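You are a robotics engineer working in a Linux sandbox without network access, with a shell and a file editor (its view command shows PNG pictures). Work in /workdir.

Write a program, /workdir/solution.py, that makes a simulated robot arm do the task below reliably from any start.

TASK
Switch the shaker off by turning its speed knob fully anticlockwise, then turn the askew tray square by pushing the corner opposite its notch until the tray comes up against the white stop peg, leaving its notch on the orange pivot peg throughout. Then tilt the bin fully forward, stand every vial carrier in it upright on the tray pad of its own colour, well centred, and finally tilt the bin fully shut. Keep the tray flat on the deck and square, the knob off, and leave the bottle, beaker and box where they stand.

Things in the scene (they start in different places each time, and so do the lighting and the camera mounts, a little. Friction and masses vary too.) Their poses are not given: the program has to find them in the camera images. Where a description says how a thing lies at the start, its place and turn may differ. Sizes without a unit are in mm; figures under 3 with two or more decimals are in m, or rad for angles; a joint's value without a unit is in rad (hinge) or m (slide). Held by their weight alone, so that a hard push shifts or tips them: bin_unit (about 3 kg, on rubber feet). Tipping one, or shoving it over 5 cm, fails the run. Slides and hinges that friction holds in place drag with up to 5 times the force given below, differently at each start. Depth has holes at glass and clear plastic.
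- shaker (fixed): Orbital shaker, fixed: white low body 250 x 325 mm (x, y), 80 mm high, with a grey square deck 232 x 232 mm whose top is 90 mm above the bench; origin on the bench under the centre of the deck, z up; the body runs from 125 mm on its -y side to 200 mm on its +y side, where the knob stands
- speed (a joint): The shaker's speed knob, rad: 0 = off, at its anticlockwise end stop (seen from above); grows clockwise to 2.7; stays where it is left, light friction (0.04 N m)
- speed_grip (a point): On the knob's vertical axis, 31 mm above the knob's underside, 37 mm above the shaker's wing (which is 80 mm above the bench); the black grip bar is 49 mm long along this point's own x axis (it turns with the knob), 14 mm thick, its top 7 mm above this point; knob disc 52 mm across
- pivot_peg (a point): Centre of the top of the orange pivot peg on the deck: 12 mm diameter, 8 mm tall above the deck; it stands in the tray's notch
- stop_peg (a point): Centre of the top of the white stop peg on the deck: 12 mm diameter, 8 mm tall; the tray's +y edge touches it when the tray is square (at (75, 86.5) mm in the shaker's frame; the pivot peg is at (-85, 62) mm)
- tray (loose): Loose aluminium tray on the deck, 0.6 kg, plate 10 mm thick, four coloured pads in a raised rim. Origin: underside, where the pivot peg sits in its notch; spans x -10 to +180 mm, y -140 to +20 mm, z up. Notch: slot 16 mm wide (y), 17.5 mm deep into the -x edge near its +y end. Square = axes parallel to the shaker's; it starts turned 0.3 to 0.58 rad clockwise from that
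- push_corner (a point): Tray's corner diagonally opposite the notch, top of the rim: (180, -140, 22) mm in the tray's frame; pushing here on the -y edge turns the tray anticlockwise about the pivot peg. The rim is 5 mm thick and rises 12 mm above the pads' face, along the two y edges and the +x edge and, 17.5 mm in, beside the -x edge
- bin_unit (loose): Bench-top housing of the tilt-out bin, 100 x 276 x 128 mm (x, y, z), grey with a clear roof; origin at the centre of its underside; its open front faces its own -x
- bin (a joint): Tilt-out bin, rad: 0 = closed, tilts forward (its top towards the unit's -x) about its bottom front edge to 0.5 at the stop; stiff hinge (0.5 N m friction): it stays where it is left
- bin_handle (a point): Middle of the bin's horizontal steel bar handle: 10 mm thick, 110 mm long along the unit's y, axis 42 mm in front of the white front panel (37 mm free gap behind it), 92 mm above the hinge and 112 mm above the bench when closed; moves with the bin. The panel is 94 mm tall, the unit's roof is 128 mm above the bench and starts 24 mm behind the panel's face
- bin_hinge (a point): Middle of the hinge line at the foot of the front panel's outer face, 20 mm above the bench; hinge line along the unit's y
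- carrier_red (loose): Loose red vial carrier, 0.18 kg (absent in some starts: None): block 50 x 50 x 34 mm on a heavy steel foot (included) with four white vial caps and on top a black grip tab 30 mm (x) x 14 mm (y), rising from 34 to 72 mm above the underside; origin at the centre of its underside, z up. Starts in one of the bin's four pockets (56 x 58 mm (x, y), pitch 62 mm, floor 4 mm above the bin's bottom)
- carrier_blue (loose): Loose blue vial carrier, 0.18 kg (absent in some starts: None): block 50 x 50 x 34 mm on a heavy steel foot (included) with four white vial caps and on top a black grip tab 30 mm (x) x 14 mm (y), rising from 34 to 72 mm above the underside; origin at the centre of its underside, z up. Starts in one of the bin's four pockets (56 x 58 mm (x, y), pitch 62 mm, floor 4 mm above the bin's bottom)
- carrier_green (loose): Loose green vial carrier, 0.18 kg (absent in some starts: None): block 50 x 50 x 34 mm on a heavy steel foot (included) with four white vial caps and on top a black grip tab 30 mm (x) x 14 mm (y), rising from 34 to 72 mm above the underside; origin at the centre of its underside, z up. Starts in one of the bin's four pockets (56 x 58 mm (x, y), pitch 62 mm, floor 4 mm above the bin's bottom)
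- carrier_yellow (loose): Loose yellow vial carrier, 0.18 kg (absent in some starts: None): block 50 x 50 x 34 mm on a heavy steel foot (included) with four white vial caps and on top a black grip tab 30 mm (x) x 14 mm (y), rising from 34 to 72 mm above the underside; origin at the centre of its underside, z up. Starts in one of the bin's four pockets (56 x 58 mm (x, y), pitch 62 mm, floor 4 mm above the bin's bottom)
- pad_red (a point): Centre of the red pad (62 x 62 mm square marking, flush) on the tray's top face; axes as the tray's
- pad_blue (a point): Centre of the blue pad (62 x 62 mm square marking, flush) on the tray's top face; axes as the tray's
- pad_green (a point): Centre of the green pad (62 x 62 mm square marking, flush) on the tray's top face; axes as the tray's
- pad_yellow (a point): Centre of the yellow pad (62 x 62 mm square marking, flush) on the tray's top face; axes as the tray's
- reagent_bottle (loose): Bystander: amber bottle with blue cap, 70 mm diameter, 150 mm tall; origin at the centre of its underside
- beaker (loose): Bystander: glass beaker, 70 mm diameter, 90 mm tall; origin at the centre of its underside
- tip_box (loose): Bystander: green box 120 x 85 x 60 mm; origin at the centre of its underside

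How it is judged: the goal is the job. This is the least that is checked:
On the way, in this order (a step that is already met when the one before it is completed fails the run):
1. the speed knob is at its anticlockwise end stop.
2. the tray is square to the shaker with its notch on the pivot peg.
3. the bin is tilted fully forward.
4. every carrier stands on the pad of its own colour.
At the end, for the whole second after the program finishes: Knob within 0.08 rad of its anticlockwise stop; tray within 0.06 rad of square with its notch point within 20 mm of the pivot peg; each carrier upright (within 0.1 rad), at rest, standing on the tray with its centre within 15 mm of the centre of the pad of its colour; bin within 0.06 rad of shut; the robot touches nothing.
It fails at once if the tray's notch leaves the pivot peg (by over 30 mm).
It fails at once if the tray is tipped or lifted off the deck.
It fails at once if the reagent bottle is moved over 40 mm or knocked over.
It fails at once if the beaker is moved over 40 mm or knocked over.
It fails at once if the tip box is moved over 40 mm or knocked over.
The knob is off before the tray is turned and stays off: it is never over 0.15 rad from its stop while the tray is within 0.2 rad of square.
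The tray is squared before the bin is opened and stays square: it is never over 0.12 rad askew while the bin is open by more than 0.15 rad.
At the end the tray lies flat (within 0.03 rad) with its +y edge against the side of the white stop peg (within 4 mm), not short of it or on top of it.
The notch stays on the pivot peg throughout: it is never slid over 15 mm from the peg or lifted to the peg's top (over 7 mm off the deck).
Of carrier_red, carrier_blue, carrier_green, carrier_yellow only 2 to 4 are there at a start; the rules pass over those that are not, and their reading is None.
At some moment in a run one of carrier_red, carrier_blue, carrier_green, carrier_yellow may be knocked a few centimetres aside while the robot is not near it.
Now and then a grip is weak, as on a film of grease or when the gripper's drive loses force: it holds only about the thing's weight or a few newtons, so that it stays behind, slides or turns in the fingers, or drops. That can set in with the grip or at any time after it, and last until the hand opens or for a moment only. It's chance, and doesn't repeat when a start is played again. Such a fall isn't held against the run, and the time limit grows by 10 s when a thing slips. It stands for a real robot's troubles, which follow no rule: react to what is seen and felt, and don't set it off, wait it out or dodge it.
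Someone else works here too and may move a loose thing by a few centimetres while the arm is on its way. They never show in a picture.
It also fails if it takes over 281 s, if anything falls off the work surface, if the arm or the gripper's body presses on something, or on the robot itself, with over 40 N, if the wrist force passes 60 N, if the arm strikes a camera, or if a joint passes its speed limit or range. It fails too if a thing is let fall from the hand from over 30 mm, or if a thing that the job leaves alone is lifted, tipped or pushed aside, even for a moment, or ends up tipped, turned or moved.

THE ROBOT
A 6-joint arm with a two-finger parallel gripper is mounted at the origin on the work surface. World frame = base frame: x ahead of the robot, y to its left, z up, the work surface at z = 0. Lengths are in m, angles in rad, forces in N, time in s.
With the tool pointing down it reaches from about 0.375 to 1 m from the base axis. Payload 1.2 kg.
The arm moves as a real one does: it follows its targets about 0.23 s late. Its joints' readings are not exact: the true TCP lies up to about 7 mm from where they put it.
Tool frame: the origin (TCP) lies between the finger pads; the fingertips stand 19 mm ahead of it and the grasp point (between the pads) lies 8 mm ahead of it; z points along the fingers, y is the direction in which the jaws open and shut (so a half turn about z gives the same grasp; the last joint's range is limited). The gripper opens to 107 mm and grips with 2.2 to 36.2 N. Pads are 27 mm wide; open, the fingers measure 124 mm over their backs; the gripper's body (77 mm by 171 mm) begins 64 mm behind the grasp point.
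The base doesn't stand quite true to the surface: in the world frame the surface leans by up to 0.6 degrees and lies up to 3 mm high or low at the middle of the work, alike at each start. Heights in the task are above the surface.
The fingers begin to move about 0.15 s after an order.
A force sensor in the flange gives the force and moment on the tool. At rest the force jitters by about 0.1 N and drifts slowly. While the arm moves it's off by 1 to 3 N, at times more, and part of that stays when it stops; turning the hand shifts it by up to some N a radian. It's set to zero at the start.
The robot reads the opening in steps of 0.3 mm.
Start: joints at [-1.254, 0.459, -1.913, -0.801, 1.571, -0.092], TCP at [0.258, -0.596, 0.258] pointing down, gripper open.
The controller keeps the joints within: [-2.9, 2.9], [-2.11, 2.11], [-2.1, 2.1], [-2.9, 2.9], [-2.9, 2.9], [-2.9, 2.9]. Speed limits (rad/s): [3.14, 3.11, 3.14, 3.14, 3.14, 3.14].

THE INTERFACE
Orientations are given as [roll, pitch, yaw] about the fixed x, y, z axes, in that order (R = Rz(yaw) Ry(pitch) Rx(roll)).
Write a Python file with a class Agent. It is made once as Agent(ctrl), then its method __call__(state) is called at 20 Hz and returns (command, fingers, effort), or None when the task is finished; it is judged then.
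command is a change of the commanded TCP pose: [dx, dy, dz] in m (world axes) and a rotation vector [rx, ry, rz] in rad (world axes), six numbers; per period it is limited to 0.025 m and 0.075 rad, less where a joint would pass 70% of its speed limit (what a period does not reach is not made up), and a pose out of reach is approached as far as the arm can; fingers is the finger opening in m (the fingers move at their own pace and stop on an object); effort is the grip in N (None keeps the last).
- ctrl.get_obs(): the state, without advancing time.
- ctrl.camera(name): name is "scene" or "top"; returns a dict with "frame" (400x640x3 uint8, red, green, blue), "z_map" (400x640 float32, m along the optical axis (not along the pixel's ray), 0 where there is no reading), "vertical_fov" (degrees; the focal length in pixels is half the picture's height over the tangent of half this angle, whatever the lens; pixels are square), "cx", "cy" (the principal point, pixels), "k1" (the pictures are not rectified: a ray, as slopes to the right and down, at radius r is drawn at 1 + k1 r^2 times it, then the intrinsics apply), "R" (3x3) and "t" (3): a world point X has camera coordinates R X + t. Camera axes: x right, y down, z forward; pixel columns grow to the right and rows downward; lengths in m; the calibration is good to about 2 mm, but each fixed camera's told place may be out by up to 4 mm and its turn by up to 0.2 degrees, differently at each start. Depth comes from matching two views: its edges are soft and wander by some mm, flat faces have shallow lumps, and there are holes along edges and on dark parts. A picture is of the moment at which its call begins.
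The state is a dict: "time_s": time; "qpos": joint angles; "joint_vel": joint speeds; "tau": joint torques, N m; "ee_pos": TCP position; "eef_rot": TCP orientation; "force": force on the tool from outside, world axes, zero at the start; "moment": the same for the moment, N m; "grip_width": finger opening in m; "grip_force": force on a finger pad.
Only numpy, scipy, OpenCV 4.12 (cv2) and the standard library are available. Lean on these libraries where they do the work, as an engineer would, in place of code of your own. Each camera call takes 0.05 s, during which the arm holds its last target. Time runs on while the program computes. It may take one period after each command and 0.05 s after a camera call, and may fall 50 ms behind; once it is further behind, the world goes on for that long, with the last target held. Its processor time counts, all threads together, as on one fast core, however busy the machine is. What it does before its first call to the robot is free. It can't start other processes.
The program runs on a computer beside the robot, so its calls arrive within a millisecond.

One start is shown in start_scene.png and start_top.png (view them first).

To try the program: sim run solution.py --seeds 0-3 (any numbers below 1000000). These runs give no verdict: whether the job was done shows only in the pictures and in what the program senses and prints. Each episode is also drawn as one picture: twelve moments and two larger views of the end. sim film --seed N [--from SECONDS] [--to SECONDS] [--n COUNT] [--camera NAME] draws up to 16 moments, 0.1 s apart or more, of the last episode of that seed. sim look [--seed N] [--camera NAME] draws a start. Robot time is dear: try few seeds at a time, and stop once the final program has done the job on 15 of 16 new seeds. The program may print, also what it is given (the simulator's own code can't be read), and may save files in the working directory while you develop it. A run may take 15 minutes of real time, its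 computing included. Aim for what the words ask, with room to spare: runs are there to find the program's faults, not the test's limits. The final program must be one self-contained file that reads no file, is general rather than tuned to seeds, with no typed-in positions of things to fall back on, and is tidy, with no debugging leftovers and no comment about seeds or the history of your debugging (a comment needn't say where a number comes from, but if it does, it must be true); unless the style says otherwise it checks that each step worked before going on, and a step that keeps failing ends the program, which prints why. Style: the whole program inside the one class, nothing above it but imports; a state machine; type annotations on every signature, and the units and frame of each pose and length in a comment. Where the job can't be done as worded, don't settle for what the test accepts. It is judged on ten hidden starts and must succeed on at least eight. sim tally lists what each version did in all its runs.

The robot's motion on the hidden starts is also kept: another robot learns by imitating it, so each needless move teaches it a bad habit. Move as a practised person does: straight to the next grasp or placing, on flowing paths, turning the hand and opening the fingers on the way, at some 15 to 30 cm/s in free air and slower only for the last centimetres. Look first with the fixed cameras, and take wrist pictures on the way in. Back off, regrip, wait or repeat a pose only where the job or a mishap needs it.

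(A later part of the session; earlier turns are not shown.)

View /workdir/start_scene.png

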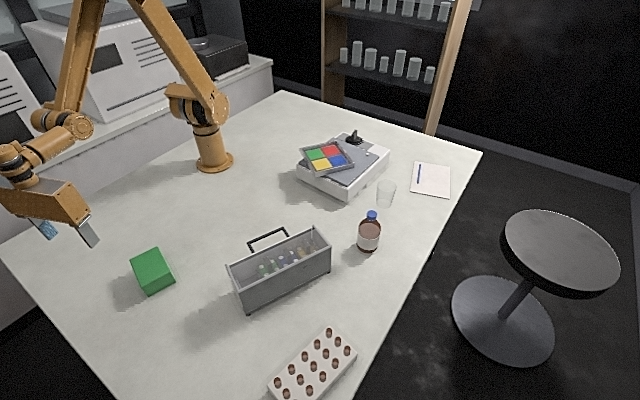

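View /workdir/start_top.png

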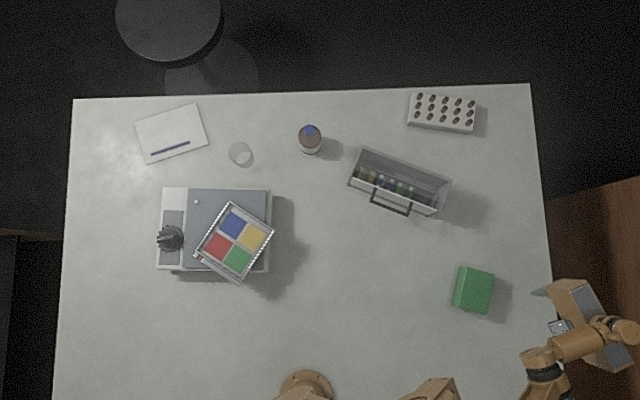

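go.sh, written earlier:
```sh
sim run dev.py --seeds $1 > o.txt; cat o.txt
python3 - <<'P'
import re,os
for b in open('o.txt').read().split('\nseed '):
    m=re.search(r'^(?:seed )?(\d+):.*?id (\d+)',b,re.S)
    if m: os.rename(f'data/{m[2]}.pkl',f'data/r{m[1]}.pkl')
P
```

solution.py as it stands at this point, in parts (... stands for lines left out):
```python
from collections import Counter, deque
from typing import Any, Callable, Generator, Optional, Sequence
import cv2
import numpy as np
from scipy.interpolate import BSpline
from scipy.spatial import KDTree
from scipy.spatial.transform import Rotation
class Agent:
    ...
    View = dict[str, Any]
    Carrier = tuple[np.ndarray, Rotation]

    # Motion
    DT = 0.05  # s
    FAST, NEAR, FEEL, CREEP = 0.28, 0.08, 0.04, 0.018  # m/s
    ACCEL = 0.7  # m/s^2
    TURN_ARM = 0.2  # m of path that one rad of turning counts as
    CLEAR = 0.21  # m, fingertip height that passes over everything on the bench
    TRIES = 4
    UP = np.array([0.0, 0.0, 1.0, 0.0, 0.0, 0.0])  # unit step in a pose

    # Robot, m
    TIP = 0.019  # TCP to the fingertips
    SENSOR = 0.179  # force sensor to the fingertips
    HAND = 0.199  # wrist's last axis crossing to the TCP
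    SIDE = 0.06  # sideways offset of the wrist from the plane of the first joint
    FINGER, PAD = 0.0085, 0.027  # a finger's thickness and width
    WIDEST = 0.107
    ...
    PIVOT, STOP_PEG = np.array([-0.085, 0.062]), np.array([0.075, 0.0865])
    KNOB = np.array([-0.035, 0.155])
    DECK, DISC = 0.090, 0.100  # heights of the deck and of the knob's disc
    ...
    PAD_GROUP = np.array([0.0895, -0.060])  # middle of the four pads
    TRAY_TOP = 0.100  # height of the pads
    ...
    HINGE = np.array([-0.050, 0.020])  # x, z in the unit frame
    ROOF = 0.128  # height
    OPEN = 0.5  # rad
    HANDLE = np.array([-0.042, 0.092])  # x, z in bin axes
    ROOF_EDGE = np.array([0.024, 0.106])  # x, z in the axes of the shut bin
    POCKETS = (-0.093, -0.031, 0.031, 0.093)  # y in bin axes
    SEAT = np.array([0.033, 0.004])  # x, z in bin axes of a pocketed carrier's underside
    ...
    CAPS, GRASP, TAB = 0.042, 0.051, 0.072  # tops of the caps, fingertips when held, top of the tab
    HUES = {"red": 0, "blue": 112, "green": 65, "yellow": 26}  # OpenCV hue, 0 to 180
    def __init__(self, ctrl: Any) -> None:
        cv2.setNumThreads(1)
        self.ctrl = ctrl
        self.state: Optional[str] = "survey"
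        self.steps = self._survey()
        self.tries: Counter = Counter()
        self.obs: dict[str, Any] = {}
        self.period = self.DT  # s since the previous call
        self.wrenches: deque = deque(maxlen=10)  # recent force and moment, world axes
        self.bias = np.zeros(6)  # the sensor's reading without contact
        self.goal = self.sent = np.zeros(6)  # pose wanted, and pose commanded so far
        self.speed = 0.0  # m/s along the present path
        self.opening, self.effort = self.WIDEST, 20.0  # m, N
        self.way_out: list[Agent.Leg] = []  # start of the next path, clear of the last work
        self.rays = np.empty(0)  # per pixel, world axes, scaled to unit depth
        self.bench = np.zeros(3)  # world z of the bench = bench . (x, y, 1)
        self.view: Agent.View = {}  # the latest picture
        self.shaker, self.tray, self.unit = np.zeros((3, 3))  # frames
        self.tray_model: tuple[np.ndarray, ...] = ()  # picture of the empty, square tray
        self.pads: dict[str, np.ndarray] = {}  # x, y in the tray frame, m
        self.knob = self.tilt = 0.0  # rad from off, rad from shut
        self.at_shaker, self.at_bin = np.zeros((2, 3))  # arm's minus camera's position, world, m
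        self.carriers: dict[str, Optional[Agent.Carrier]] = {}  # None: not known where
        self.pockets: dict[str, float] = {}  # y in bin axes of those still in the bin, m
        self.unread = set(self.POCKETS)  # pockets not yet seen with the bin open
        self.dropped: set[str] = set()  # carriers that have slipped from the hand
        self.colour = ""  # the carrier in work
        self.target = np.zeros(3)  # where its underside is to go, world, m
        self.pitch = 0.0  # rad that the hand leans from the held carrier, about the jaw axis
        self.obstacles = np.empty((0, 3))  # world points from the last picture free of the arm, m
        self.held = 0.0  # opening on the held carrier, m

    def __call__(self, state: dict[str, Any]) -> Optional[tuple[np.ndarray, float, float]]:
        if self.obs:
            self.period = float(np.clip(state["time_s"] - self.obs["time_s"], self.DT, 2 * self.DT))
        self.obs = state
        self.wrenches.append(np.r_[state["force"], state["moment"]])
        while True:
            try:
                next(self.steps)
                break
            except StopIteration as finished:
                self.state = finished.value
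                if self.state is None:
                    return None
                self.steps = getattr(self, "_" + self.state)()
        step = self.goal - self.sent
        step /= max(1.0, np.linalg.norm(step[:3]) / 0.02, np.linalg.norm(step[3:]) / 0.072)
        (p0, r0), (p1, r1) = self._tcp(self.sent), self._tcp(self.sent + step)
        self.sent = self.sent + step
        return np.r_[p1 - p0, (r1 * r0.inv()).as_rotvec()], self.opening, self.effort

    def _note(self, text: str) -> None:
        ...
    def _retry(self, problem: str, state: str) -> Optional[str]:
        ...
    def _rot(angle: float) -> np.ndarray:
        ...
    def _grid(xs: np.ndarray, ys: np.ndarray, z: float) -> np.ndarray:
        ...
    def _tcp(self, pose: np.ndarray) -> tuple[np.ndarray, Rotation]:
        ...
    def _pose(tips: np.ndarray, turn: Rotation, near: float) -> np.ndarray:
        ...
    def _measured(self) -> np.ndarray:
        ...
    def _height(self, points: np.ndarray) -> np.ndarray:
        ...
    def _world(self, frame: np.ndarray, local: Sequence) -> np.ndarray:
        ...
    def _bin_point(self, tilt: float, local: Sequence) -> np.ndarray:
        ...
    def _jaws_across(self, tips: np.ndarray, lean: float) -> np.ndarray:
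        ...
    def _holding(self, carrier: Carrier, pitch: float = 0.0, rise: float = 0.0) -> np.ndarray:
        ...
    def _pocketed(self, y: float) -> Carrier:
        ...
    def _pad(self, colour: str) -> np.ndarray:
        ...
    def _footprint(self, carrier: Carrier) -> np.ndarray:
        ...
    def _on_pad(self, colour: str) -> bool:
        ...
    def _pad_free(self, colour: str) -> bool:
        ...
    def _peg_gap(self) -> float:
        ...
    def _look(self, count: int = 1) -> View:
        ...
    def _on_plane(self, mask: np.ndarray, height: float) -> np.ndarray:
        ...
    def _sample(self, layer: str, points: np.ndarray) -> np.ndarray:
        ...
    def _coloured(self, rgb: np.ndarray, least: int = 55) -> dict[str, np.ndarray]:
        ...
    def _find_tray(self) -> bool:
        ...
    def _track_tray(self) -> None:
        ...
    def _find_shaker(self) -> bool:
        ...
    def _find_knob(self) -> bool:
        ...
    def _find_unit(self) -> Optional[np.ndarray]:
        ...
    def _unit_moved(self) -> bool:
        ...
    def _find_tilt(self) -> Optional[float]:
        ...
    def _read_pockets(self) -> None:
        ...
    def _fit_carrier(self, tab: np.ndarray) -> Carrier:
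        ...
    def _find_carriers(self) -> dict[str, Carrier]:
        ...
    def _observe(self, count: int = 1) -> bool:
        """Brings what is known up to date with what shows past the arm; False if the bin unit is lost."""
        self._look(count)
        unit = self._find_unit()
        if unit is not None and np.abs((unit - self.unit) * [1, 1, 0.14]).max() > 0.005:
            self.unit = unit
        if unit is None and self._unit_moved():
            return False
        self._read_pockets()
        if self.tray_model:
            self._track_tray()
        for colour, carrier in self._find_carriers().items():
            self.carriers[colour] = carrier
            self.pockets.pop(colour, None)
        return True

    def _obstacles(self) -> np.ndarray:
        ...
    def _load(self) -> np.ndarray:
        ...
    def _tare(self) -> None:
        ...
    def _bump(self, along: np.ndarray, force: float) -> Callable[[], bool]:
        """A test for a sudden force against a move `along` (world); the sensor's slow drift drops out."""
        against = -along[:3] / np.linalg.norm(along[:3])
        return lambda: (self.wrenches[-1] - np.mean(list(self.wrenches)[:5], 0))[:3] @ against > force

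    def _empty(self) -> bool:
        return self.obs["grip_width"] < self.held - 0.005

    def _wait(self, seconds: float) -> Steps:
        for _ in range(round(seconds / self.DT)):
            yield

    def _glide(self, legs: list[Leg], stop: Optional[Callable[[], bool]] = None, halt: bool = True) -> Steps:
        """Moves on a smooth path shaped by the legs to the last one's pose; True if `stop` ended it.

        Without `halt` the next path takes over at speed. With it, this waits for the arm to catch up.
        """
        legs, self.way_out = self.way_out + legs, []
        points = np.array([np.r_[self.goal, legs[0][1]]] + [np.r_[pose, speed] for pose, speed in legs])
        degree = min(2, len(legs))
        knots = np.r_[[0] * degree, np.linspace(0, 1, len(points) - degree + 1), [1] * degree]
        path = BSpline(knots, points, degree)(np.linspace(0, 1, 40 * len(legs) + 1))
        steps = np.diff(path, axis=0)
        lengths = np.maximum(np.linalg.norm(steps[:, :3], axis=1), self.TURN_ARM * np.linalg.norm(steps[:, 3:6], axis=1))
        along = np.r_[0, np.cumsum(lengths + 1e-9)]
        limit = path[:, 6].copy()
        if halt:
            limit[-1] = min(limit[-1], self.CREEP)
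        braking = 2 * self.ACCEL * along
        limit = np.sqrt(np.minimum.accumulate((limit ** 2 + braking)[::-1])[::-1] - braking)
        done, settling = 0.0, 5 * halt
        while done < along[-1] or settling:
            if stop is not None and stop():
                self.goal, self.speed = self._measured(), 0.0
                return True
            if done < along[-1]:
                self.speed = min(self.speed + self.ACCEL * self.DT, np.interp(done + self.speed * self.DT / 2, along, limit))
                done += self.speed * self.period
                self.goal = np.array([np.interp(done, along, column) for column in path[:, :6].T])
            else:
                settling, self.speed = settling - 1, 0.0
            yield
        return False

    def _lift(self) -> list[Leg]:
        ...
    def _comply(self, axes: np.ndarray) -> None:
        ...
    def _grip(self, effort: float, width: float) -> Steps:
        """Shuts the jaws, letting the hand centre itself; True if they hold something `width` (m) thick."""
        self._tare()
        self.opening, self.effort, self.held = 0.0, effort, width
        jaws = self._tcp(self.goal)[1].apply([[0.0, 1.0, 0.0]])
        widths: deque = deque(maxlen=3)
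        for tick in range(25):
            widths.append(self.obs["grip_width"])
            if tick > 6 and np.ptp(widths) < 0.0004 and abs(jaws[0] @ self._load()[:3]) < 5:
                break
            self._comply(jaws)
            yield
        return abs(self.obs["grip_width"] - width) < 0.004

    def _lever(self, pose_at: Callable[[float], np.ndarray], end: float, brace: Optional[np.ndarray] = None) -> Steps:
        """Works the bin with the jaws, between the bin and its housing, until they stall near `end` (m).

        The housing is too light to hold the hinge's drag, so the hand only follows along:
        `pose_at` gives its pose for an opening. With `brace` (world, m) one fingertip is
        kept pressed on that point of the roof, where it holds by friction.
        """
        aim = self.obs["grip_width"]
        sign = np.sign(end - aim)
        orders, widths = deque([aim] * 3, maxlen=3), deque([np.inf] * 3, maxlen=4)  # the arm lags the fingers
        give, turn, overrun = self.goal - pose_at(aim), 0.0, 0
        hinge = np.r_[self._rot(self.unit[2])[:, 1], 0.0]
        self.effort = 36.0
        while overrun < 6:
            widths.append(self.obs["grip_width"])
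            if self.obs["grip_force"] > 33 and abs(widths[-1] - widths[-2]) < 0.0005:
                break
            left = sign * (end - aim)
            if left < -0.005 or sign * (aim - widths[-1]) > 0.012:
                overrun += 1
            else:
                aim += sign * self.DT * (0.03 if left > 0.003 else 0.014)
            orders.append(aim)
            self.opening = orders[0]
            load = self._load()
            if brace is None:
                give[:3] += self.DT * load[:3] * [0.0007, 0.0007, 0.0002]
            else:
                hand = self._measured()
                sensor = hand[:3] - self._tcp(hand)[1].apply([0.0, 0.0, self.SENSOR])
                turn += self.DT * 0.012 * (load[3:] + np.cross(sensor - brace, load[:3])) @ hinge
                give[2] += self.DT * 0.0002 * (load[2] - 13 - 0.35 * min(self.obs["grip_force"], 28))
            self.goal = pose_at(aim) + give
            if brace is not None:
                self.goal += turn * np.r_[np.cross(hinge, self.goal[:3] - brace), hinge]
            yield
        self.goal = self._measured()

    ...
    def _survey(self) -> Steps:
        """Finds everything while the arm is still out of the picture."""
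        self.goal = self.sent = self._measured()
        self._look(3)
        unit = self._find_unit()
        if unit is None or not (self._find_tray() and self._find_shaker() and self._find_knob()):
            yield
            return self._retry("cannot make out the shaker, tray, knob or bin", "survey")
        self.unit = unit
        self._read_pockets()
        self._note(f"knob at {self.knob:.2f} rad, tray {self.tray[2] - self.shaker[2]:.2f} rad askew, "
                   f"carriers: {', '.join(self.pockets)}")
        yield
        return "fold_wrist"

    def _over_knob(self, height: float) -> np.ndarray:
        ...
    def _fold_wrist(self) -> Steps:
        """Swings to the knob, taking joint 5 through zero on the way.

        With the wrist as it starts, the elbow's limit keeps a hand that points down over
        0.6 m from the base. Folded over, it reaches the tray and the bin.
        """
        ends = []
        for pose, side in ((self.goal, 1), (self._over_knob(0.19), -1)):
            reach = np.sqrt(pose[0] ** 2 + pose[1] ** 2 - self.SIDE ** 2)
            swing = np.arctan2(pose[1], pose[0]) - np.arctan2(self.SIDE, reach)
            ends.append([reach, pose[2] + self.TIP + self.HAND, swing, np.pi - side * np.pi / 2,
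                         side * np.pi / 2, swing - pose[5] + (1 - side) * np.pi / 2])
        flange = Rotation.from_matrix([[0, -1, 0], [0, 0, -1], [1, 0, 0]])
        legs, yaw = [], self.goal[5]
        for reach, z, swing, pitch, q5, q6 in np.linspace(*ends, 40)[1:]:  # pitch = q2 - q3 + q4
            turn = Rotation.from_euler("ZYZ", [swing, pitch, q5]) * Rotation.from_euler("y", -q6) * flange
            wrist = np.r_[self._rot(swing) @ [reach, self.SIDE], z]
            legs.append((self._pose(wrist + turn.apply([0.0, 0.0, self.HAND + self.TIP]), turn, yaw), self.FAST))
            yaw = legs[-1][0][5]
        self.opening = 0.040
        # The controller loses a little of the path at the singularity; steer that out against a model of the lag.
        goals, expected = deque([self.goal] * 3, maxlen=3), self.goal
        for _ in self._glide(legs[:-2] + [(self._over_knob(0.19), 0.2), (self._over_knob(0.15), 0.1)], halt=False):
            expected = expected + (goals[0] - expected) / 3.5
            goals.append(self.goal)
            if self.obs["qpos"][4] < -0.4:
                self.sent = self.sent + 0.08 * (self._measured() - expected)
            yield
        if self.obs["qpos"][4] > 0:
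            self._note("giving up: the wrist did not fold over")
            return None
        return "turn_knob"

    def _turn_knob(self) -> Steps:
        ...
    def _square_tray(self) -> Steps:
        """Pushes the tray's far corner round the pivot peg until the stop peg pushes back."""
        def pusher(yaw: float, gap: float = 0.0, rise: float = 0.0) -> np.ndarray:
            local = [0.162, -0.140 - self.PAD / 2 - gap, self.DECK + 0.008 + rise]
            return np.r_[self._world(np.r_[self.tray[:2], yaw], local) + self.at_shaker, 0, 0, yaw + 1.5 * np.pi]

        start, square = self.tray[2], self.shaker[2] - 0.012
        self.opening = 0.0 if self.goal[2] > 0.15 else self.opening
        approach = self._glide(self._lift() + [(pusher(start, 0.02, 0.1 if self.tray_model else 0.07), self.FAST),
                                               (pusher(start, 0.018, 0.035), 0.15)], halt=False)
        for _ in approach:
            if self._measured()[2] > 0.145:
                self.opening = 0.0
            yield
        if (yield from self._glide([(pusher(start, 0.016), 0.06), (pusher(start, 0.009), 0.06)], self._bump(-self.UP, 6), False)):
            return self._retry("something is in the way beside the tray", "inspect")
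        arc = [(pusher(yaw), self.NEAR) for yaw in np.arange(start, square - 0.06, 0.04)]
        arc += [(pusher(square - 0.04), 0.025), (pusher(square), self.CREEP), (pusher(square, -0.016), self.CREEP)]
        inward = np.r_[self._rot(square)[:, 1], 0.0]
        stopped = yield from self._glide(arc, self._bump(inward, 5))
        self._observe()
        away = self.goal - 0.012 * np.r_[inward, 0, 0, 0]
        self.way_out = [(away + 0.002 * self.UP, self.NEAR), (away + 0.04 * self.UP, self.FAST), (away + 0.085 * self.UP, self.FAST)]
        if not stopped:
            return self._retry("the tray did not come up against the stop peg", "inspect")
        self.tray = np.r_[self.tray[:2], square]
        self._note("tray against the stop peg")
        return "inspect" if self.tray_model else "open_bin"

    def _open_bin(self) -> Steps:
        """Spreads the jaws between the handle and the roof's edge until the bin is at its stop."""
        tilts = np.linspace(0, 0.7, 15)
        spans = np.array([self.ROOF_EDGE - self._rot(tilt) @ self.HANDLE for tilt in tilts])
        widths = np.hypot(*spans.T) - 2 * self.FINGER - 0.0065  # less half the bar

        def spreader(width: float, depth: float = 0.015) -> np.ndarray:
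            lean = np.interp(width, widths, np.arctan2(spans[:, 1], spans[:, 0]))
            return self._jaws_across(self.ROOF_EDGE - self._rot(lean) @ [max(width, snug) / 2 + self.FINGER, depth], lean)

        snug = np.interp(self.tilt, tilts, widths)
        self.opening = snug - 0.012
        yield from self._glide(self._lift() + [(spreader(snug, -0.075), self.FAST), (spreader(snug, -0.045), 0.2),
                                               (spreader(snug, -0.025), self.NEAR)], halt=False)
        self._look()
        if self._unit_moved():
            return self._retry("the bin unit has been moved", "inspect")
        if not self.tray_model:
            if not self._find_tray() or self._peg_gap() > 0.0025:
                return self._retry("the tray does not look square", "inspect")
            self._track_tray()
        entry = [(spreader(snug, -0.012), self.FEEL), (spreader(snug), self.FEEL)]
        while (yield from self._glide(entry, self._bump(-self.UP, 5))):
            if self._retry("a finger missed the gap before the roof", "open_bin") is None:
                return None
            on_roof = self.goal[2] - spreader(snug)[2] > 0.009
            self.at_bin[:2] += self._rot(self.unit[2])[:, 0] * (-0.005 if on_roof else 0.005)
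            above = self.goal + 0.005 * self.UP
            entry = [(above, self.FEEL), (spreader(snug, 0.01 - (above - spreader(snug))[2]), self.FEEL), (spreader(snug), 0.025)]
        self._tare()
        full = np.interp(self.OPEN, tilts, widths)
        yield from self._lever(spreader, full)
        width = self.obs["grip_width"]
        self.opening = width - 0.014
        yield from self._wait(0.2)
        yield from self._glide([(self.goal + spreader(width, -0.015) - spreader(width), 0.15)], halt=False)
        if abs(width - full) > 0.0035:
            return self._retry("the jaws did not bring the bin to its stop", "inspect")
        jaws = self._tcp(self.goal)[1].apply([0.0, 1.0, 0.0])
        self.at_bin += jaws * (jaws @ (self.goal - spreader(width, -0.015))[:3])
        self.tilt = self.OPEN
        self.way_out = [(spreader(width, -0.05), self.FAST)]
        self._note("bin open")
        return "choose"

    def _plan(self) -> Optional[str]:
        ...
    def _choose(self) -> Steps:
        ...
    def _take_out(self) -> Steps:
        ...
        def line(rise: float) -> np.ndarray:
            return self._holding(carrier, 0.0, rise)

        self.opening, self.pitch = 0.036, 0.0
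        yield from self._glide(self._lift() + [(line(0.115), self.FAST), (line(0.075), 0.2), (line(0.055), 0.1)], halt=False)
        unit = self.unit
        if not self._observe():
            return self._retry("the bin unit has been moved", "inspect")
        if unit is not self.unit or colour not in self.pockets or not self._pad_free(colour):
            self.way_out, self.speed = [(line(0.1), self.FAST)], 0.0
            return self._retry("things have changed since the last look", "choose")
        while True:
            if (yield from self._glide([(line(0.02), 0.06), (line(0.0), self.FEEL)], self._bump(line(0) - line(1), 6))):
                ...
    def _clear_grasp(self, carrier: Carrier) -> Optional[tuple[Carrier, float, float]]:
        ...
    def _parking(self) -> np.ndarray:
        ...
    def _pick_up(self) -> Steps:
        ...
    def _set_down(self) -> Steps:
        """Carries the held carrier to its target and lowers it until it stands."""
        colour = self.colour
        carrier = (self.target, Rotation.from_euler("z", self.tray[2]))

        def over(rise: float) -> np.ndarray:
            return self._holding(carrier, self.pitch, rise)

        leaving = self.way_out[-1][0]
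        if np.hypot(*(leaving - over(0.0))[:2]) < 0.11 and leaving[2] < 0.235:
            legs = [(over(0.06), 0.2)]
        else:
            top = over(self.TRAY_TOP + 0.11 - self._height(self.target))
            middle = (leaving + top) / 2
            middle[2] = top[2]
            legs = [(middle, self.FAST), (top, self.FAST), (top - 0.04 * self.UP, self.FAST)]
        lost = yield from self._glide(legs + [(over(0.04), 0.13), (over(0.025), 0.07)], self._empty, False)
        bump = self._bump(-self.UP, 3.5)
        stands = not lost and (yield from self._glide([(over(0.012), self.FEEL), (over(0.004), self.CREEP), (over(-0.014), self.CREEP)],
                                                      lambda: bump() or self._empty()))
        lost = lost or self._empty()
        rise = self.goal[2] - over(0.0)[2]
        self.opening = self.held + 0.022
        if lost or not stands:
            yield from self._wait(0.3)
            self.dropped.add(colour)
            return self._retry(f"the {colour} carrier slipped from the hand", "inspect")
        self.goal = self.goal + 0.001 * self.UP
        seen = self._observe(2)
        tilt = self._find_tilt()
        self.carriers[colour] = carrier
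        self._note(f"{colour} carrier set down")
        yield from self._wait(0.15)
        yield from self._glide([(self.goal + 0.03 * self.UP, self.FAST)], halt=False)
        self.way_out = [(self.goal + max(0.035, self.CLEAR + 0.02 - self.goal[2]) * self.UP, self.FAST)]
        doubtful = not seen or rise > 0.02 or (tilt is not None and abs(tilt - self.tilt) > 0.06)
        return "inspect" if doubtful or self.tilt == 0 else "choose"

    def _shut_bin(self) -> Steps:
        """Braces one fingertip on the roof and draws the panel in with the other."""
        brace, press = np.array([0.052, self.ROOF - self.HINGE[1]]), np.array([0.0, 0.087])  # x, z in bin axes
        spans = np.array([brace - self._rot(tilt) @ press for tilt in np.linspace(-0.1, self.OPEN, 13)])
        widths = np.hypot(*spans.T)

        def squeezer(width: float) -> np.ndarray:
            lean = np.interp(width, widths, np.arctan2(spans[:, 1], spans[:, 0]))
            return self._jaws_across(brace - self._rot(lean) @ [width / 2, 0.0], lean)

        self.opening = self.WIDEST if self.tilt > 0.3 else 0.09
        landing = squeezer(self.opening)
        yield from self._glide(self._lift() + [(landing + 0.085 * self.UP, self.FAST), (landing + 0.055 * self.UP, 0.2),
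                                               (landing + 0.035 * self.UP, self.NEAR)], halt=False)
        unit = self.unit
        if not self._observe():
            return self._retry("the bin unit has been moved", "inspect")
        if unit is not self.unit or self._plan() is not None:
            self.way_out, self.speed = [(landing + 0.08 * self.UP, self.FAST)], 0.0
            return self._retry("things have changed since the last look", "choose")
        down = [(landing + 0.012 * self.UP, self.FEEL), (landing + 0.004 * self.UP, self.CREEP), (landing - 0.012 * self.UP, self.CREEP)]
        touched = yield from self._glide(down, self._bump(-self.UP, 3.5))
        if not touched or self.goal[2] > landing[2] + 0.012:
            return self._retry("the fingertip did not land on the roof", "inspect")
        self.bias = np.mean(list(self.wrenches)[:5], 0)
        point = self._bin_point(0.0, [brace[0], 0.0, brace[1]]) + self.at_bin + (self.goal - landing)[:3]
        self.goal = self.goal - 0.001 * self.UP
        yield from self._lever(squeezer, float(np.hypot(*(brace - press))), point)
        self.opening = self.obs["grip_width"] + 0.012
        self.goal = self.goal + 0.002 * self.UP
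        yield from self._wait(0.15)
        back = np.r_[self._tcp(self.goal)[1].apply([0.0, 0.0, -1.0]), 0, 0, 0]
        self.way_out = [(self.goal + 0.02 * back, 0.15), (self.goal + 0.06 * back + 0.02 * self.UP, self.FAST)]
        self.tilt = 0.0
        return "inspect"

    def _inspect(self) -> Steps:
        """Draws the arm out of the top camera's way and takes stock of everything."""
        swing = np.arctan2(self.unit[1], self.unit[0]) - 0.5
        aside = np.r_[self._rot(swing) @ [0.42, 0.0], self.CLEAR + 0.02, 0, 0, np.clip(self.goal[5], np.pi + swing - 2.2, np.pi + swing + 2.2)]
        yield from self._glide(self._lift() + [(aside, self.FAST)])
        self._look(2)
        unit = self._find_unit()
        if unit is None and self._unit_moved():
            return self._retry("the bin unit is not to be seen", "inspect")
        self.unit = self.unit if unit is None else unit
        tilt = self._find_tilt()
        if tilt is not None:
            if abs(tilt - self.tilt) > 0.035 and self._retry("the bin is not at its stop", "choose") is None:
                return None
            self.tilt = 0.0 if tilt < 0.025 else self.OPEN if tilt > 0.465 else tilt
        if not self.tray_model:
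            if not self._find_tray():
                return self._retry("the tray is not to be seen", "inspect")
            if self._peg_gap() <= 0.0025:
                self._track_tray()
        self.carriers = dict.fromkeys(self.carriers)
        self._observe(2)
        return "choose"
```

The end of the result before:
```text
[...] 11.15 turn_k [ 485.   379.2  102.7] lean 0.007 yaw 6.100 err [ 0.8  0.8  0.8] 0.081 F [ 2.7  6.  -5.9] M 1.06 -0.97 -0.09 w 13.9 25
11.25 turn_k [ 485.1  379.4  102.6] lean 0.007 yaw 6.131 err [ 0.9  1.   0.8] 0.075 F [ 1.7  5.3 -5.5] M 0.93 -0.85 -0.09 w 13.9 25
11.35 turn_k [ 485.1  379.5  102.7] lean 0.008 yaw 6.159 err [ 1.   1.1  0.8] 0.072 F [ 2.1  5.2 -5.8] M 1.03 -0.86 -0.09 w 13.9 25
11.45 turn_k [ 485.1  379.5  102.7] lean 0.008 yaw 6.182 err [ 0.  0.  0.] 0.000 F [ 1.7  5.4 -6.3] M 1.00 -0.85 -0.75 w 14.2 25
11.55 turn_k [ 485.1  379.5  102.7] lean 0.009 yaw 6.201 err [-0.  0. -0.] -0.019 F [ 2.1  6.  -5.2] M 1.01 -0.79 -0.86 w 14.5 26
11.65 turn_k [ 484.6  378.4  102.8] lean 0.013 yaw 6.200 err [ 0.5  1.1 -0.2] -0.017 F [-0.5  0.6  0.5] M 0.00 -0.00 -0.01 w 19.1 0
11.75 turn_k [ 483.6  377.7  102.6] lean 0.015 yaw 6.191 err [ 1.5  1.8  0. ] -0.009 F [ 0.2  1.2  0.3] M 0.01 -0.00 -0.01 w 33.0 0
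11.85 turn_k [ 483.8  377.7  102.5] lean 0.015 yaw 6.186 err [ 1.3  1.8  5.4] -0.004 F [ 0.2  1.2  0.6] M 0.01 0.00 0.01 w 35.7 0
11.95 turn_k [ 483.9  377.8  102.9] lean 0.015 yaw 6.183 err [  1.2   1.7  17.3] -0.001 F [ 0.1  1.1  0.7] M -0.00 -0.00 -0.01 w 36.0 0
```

```bash
cd /workdir; cat > ed.py <<'E'
class Ed:
    def __enter__(s): s.t=open('/workdir/solution.py').read(); return s
    def __call__(s,a,b):
        assert s.t.count(a)==1,(s.t.count(a),a)
        s.t=s.t.replace(a,b)
    def __exit__(s,e,*a):
        if e is None: open('/workdir/solution.py','w').write(s.t)
E
python3 - <<'E'
from ed import Ed
with Ed() as r:
    r('TURN_ARM = 0.2 ','TURN_ARM = 0.22 ')
    r('''        self.speed = 0.0  # m/s along''','''        self.underway: deque = deque(maxlen=3)  # goals that the arm has yet to react to
        self.expected = np.zeros(6)  # pose at which the lagging arm should be by now
        self.speed = 0.0  # m/s along''')
    r('''        while True:
            try:
                next(self.steps)''','''        for _ in range(round(self.period / self.DT)):
            self.underway.append(self.goal.copy())
            self.expected = self.expected + (self.underway[0] - self.expected) / 3.5
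        while True:
            try:
                next(self.steps)''')
    r('''        self.goal = self.sent = self._measured()
''','''        self.goal = self.sent = self.expected = self._measured()
        self.underway.clear()
''')
    r('''    def _wait(self''','''    def _steer(self) -> None:
        """Makes up for motion that the controller has dropped; for free air only."""
        self.sent = self.sent + 0.08 * (self._measured() - self.expected)

    def _wait(self''')
    r('''            if done < along[-1]:
''','''            if stop is not None and self.speed < self.NEAR:
                self._steer()
            if done < along[-1]:
''')
    r('''        # The controller loses a little of the path at the singularity; steer that out against a model of the lag.
        goals, expected = deque([self.goal] * 3, maxlen=3), self.goal
''','')
    r('''            expected = expected + (goals[0] - expected) / 3.5
            goals.append(self.goal)
            if self.obs["qpos"][4] < -0.4:
                self.sent = self.sent + 0.08 * (self._measured() - expected)
''','''            if self.obs["qpos"][4] < -0.4:  # past the singularity, where a little of the path is lost
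                self._steer()
''')
    r('''        self.opening = 0.0 if self.goal[2] > 0.15 else self.opening
''','')
    r('''        orders, widths = deque([aim] * 3, maxlen=3), deque([np.inf] * 3, maxlen=4)  # the arm lags the fingers
''','''        orders = deque([aim] * 3, maxlen=3)  # held back, as the arm reacts later than the fingers
        forces = []
''')
    r('''            widths.append(self.obs["grip_width"])
            if self.obs["grip_force"] > 33 and abs(widths[-1] - widths[-2]) < 0.0005:
                break
            left = sign * (end - aim)
            if left < -0.005 or sign * (aim - widths[-1]) > 0.012:
''','''            width = self.obs["grip_width"]
            forces.append(self.obs["grip_force"])
            if sign * (end - width) < 0.008 and forces[-1] > min(np.median(forces[-20:]) + 12, 35):
                break
            left = sign * (end - aim)
            if left < -0.010 or sign * (aim - width) > 0.012:
''')
    r('float(np.hypot(*(brace - press))), point)','float(np.hypot(*(brace - press))) - 0.003, point)')
    r('self.unit[0]) - 0.5\n','self.unit[0]) - 0.4 - 0.25 * bool(self.dropped)\n')
    r('''            self.carriers[colour] = carrier
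            self.pockets.pop(colour, None)
''','''            self.carriers[colour] = carrier
            self.pockets.pop(colour, None)
            if colour in self.unchecked:
                self.unchecked.discard(colour)
                miss = (carrier[0] - self._pad(colour))[:2]
                if np.hypot(*miss) < 0.009:  # more than that is a knock, not the arm's error
                    self.at_shaker[:2] -= 0.7 * miss
''')
    r('''        self.dropped: set''','''        self.unchecked: set[str] = set()  # carriers set down on their pads and not seen since
        self.dropped: set''')
    r('''        self.carriers[colour] = carrier
        self._note(f"{colour} carrier set down")''','''        self.carriers[colour] = carrier
        self.unchecked.add(colour)
        self._note(f"{colour} carrier set down")''')
E
bash go.sh 3-8
```

```text
seed 3: ran (68.9 s)
  peaks (forces smoothed over 0.04 s; joint_speed as a share of its limit): {'wrist_N': 29.14, 'joint_speed': 0.41}; upsets: ['carrier_yellow knocked at 40.9 s']
  printed:
      0.0 s  knob at 1.87 rad, tray -0.54 rad askew, carriers: red, green, yellow
     12.4 s  knob off [7.5 5.8 1.2]
     17.3 s  tray against the stop peg
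            lever w 90.2/90.9 F 12 unit [ 591.9 -337.  -138.1]
     23.8 s  bin open [2.4 3.1 0.6] gap 0.3
     31.4 s  green carrier set down
     39.5 s  yellow carrier set down
     42.5 s  things have changed since the last look
     42.5 s  the yellow carrier is off its pad g[5.1 2.5 1.8] y[-19.5  70.4  -1.4] gap 0.3 tilt 0.49499999999999966
     49.1 s  yellow carrier set down
     58.6 s  red carrier set down
            lever w 49.6/53.1 F 9 unit [ 591.9 -337.  -138.1]
     67.4 s  done r[ 3.1 -0.2  1.2] g[ 4.9  3.1 -1.3] y[-1.5  2.2  1.2] gap 0.3 tilt -0.005000000000000039
    unit [ 592.  -335.9 -136.6] id 705506
seed 4: ran (62.0 s)
  peaks (forces smoothed over 0.04 s; joint_speed as a share of its limit): {'wrist_N': 28.69, 'joint_speed': 0.49}
  printed:
      0.0 s  knob at 1.96 rad, tray -0.53 rad askew, carriers: red, green, blue, yellow
     12.4 s  knob off [5.8 2.9 1.8]
     17.3 s  tray against the stop peg
            lever w 90.2/90.9 F 9 unit [ 629.2 -130.9 -239.7]
     23.0 s  bin open [4.8 1.  2.6] gap 0.7
     30.0 s  blue carrier set down
     36.9 s  yellow carrier set down
     44.4 s  green carrier set down
     52.5 s  red carrier set down
            lever w 49.9/53.1 F 10 unit [ 629.2 -130.9 -239.7]
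     60.5 s  done r[ 1.6 -0.5 -0.1] g[ 0.5  0.5 -1.5] b[ 2.4  2.  -1.7] y[ 0.8  2.5 -1.5] gap 0.8 tilt -0.015000000000000034
    unit [ 629.2 -130.9 -239.7] id 532369
seed 5: ran (52.25 s)
  peaks (forces smoothed over 0.04 s; joint_speed as a share of its limit): {'wrist_N': 28.86, 'joint_speed': 0.56}
  printed:
      0.0 s  knob at 0.87 rad, tray -0.57 rad askew, carriers: green, red
     12.0 s  knob off [2.5 4.1 1.2]
     17.0 s  tray against the stop peg
            lever w 90.2/90.9 F 8 unit [ 625.1 -120.1   13.1]
     22.8 s  bin open [2.6 2.1 1.8] gap 0.0
     30.1 s  red carrier set down
     35.1 s  the green carrier stayed in its pocket
     37.3 s  the green carrier stayed in its pocket
     42.9 s  green carrier set down
            lever w 49.9/53.1 F 11 unit [ 625.1 -120.1   13.1]
     50.8 s  done g[-0.2  1.1  1.4] r[1.6 1.3 1.9] gap -0.0 tilt -0.020000000000000035
    unit [ 626.7 -119.9   12.2] id 653193
seed 6: ran (60.34 s, 0.09 s of it while the program computed)
  peaks (forces smoothed over 0.04 s; joint_speed as a share of its limit): {'wrist_N': 27.53, 'joint_speed': 0.55}; upsets: ['carrier_blue knocked at 31.9 s']
  printed:
      0.0 s  knob at 2.01 rad, tray -0.49 rad askew, carriers: green, blue, yellow
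     12.4 s  knob off [5.4 3.8 2.3]
     17.1 s  tray against the stop peg
            lever w 90.2/90.9 F 8 unit [ 642.8 -199.6  159.8]
     23.1 s  bin open [2.1 1.8 2.1] gap 0.1
     30.5 s  blue carrier set down
     37.9 s  yellow carrier set down
     38.4 s  the blue carrier is off its pad b[ 4.2 14.7  2.7] y[-0.  -0.2 -0. ] gap -0.1 tilt 0.4899999999999997
     42.3 s  blue carrier set down
     50.8 s  green carrier set down
            lever w 51.1/53.1 F 8 unit [ 642.8 -199.6  159.8]
     58.8 s  done g[ 0.7 -0.9  2.2] b[-0.2  1.9  2.1] y[0.8 2.6 2. ] gap 0.2 tilt -0.005000000000000039
    unit [ 642.8 -199.6  160.6] id 784892
seed 7: ran (64.85 s)
  peaks (forces smoothed over 0.04 s; joint_speed as a share of its limit): {'wrist_N': 28.46, 'joint_speed': 0.42}; upsets: ['carrier_blue knocked at 31.2 s']
  printed:
      0.0 s  knob at 2.03 rad, tray -0.35 rad askew, carriers: yellow, blue, green, red
     12.4 s  knob off [8.2 4.8 2.3]
     16.7 s  tray against the stop peg
            lever w 90.2/90.9 F 11 unit [ 581.6 -239.7 -577.9]
     22.9 s  bin open [3.8 2.6 2.2] gap 0.4
     30.0 s  green carrier set down
     37.8 s  red carrier set down
     46.4 s  blue carrier set down
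     55.2 s  yellow carrier set down
            lever w 49.6/53.1 F 10 unit [ 581.6 -239.7 -577.9]
     63.4 s  done y[0.3 0.9 1.7] b[-1.6  0.6  2.2] g[ 4.1  3.1 -0.9] r[ 2.1 -0.2  2.6] gap 0.7 tilt -0.015000000000000034
    unit [ 581.7 -239.7 -578.2] id 557720
seed 8: ran (49.95 s)
  peaks (forces smoothed over 0.04 s; joint_speed as a share of its limit): {'wrist_N': 28.06, 'joint_speed': 0.42}; upsets: ['carrier_green knocked at 16.1 s']
  printed:
      0.0 s  knob at 1.02 rad, tray -0.48 rad askew, carriers: red, green
     12.8 s  knob off [ 5.8  7.  -1.8]
     17.4 s  tray against the stop peg
            lever w 90.2/90.9 F 8 unit [ 604.3 -261.1 -225.9]
     23.8 s  bin open [ 4.3  3.2 -1.2] gap 0.1
     31.1 s  green carrier set down
     39.9 s  red carrier set down
            lever w 49.6/53.1 F 10 unit [ 604.3 -261.1 -225.9]
     48.5 s  done r[1.5 0.9 0.1] g[1.7 2.3 1.9] gap -0.3 tilt -0.015000000000000034
    unit [ 604.3 -261.4 -225.2] id 684937
seed 3 drawn, picture: /workdir/pics/film_27_3.png
seed 4 drawn, picture: /workdir/pics/film_27_4.png
seed 5 drawn, picture: /workdir/pics/film_27_5.png
seed 6 drawn, picture: /workdir/pics/film_27_6.png
seed 7 drawn, picture: /workdir/pics/film_27_7.png
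seed 8 drawn, picture: /workdir/pics/film_27_8.png
6 run
```

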